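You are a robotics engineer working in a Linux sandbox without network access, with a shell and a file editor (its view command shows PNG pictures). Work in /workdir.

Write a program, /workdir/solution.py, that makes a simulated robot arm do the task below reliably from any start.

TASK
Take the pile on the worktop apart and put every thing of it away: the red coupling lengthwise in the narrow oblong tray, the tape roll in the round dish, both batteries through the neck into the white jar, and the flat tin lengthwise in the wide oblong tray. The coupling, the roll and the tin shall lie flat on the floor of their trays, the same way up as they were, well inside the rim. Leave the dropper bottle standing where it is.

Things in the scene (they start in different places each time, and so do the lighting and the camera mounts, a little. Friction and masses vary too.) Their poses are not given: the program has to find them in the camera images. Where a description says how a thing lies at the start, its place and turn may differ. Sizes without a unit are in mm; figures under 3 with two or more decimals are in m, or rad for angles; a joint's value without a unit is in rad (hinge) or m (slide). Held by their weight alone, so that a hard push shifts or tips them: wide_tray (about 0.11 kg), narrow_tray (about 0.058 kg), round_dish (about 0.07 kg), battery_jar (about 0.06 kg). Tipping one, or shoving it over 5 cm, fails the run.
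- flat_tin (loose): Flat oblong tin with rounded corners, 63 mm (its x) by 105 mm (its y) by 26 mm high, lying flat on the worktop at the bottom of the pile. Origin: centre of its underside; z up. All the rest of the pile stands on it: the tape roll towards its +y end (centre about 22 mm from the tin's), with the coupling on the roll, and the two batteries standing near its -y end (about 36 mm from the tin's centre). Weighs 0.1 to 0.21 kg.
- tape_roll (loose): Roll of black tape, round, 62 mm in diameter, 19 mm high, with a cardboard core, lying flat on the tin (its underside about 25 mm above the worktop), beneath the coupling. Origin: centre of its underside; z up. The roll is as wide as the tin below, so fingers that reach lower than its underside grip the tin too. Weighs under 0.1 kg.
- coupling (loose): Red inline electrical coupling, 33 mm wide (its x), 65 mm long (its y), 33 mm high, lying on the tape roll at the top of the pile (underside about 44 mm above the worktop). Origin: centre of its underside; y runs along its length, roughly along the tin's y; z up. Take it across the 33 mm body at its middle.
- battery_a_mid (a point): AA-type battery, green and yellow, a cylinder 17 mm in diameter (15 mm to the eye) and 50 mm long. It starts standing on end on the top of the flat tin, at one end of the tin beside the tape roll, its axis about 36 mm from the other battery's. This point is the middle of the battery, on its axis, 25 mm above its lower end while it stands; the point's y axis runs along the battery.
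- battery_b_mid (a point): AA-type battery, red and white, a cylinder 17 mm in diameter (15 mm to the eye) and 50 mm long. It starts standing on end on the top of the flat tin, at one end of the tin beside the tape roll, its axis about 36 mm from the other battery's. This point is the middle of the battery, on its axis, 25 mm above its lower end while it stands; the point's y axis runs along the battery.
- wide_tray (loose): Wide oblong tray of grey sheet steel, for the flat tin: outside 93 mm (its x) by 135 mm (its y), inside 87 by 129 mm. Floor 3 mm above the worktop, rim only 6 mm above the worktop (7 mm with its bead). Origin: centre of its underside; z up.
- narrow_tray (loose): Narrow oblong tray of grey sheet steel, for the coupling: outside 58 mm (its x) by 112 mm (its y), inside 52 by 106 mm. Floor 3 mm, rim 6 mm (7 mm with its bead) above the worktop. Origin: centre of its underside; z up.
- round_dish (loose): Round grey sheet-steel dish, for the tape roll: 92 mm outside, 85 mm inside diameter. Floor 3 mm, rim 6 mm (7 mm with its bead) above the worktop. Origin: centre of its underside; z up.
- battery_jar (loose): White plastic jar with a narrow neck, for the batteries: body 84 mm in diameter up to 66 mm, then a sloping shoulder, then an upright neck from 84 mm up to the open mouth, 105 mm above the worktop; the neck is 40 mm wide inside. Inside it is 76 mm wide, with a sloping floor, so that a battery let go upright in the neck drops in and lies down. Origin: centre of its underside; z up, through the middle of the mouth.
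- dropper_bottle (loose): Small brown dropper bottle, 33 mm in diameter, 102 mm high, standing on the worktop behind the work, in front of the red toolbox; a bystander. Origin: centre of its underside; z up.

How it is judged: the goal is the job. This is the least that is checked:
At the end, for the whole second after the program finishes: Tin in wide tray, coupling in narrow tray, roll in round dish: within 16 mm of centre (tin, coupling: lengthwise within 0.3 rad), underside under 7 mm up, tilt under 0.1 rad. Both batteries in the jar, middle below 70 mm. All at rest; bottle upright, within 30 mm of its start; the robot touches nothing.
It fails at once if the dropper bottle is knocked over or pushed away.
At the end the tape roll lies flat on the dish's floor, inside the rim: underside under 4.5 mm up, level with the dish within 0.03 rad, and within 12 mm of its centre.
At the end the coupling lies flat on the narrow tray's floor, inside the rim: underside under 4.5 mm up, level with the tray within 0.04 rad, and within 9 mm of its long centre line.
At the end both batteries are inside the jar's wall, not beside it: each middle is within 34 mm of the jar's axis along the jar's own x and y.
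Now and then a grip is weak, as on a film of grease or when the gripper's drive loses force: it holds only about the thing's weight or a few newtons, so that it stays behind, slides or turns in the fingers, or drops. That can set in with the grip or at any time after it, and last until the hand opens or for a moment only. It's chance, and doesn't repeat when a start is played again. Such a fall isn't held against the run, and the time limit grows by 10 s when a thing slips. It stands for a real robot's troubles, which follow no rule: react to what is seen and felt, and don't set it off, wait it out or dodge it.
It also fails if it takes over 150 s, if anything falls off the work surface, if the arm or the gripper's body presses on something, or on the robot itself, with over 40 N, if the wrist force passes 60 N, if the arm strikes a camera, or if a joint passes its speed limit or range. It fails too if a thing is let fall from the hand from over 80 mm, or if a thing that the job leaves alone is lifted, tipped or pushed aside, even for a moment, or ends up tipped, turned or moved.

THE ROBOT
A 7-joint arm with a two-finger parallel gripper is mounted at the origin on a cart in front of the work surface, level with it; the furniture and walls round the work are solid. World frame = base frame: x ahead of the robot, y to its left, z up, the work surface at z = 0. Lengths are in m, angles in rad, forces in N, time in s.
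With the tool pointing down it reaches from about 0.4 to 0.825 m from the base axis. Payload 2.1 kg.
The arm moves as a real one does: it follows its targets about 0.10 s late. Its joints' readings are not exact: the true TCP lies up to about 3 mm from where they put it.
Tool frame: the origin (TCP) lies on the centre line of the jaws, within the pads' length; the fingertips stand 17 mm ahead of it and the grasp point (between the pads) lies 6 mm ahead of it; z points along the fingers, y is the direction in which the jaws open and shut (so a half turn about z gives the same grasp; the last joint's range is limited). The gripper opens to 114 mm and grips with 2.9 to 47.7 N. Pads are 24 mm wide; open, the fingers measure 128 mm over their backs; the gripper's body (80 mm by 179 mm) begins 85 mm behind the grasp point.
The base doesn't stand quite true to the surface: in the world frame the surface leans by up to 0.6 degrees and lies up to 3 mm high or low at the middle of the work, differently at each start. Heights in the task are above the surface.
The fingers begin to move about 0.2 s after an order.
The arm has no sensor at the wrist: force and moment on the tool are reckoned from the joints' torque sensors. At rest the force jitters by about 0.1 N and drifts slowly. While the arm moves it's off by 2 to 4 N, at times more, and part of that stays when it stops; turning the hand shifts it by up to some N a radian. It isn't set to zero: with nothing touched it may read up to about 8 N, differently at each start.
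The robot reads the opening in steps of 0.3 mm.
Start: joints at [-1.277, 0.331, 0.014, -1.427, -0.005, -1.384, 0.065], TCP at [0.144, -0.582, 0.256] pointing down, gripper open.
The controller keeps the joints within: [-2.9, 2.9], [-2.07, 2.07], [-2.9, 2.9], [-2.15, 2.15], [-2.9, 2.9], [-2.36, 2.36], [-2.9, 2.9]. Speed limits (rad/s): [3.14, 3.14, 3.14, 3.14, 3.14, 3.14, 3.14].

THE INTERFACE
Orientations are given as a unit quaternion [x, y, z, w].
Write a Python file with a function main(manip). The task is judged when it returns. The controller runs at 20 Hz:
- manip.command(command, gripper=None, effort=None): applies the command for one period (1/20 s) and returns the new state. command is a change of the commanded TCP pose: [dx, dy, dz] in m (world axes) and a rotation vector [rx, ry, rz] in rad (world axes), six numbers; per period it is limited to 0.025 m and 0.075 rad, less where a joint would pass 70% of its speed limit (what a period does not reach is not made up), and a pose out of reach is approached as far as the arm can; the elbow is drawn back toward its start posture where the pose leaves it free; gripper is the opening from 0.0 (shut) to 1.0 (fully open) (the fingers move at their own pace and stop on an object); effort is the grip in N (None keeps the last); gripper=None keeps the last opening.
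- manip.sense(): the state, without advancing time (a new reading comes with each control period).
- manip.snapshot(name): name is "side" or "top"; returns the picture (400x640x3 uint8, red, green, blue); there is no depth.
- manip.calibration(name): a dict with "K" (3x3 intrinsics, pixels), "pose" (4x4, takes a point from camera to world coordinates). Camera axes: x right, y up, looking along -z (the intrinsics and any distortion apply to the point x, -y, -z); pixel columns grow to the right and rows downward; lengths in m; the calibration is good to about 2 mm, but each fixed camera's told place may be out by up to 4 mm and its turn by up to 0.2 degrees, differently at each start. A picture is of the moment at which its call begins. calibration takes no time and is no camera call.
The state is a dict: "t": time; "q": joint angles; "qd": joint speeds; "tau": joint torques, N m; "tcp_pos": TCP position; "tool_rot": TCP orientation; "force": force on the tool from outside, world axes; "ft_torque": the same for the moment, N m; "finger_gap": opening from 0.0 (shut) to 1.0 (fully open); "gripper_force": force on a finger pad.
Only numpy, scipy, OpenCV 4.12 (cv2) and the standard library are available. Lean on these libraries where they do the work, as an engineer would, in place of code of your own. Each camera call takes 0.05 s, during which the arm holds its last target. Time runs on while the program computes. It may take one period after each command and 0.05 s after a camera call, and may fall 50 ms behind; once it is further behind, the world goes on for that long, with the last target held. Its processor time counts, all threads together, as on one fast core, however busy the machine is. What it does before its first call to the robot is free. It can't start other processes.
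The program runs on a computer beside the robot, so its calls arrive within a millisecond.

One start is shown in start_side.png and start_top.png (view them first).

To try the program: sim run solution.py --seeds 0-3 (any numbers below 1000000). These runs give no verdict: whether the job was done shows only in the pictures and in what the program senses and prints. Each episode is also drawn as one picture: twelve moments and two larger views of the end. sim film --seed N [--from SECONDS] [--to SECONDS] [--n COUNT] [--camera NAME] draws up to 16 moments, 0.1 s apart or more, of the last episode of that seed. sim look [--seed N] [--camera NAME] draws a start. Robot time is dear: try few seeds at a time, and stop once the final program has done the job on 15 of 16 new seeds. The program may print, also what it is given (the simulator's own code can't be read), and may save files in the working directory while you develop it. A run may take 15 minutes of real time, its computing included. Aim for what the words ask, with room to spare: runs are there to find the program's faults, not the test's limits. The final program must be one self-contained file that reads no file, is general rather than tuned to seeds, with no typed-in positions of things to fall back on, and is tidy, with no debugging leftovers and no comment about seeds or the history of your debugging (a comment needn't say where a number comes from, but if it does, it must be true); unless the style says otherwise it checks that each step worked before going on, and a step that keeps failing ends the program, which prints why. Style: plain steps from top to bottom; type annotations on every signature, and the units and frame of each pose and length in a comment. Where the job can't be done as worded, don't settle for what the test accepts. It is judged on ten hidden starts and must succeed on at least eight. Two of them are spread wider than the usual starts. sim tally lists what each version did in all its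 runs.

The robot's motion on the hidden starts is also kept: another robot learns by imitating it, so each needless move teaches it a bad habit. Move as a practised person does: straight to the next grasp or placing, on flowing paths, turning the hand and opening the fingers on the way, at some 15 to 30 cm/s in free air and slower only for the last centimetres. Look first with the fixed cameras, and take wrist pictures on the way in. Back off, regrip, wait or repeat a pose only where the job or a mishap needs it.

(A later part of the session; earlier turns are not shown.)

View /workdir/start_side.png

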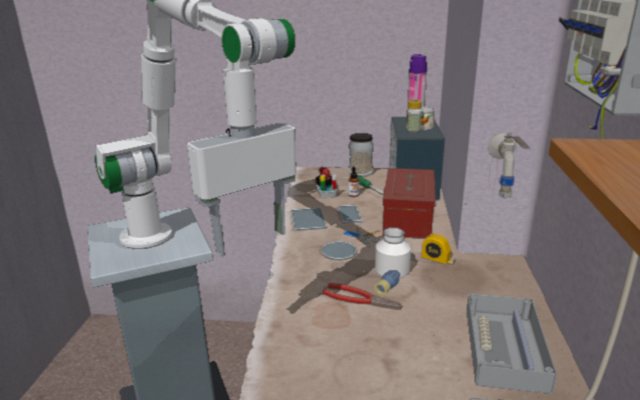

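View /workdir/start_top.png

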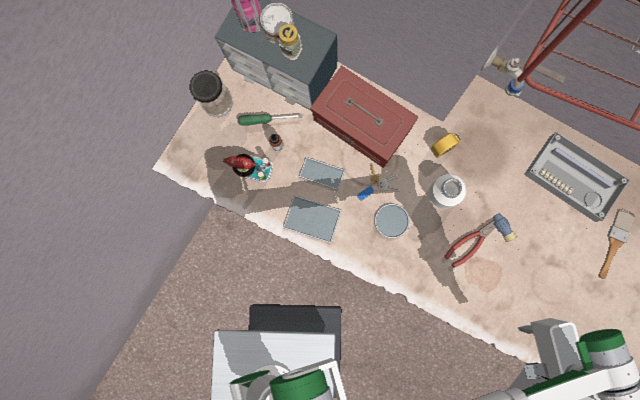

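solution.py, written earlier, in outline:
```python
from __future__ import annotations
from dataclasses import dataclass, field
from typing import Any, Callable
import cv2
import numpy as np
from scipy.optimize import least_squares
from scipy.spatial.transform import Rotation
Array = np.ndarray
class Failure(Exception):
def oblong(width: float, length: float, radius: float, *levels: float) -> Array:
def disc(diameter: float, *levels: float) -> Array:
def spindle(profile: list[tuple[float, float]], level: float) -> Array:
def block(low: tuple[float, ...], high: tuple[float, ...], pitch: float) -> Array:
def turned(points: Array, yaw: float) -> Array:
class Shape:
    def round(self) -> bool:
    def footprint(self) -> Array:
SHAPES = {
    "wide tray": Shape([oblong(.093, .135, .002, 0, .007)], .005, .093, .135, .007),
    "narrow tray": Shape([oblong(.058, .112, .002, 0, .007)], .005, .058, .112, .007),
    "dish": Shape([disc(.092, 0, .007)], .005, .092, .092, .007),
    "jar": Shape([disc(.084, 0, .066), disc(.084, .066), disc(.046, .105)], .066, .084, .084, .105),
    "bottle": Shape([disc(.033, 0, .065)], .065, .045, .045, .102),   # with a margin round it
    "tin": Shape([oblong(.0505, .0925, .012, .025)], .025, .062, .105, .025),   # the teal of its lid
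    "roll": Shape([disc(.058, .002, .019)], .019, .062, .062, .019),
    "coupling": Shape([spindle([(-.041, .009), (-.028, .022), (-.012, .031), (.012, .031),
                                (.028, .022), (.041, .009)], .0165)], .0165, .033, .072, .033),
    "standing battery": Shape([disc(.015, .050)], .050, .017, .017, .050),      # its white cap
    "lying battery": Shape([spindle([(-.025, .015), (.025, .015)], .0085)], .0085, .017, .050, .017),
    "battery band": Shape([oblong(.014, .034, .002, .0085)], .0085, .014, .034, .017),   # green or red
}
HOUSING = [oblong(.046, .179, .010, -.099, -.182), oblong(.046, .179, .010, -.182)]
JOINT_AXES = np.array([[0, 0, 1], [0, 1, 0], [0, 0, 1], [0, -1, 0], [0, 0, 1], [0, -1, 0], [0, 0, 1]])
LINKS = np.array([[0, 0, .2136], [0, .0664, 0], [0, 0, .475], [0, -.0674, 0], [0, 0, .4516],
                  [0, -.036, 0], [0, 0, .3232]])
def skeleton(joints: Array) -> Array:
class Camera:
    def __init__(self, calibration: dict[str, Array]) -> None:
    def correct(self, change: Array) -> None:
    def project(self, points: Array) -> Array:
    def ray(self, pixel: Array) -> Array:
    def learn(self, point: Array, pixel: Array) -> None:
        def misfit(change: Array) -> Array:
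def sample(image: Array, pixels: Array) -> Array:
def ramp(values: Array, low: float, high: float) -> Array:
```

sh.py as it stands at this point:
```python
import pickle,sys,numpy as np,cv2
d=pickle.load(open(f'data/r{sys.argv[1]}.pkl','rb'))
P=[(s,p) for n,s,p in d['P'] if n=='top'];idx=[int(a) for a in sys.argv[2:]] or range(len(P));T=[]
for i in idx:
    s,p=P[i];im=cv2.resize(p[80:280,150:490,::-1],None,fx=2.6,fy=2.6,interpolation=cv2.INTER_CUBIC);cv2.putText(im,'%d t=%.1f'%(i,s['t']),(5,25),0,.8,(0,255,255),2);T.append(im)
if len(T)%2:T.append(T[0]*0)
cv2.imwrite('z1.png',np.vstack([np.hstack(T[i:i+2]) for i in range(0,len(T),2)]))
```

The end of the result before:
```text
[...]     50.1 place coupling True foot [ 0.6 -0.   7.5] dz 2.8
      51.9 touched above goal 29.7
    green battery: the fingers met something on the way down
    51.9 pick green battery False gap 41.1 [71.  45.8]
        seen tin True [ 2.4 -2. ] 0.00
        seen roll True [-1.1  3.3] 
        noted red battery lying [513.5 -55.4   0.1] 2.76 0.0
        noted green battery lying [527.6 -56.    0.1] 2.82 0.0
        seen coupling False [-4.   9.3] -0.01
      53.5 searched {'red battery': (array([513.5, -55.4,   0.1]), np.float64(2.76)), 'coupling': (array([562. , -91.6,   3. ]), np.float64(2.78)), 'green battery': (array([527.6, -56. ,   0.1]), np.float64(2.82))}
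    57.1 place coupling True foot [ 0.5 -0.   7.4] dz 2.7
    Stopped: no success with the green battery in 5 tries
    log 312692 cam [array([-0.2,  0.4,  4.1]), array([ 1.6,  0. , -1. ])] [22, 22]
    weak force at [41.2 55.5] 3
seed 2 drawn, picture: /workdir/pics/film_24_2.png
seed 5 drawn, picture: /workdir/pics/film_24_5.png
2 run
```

```bash
cd /workdir; cat > zz.py <<'E'
import pickle,sys,numpy as np,cv2
from solution import Camera
d=pickle.load(open(f'data/r{sys.argv[1]}.pkl','rb'));c=Camera(d['c']['top']);uv=c.project(np.array([float(sys.argv[2]),float(sys.argv[3]),.01]));T=[]
P=[(s,p) for n,s,p in d['P'] if n=='top']
for t in sys.argv[4:]:
    s,p=min(P,key=lambda x:abs(x[0]['t']-float(t)));im=cv2.resize(cv2.getRectSubPix(p,(90,90),tuple(uv.round())),None,fx=6,fy=6,interpolation=cv2.INTER_CUBIC)[...,::-1].copy();cv2.putText(im,'t=%.1f'%s['t'],(5,25),0,.8,(0,0,0),2);T.append(im)
while len(T)%3:T.append(T[0]*0)
cv2.imwrite('z1.png',np.vstack([np.hstack(T[i:i+3]) for i in range(0,len(T),3)]))
E
python3 zz.py 312692 .52 -.06 12.7 17.4 33.1 39.6 46.4 53.4; cp z1.png z2.png; python3 zz.py 318938 .55 -.17 11.3 21.5 26 27.8 30.8 38.5
```

View /workdir/z2.png

View /workdir/z1.png

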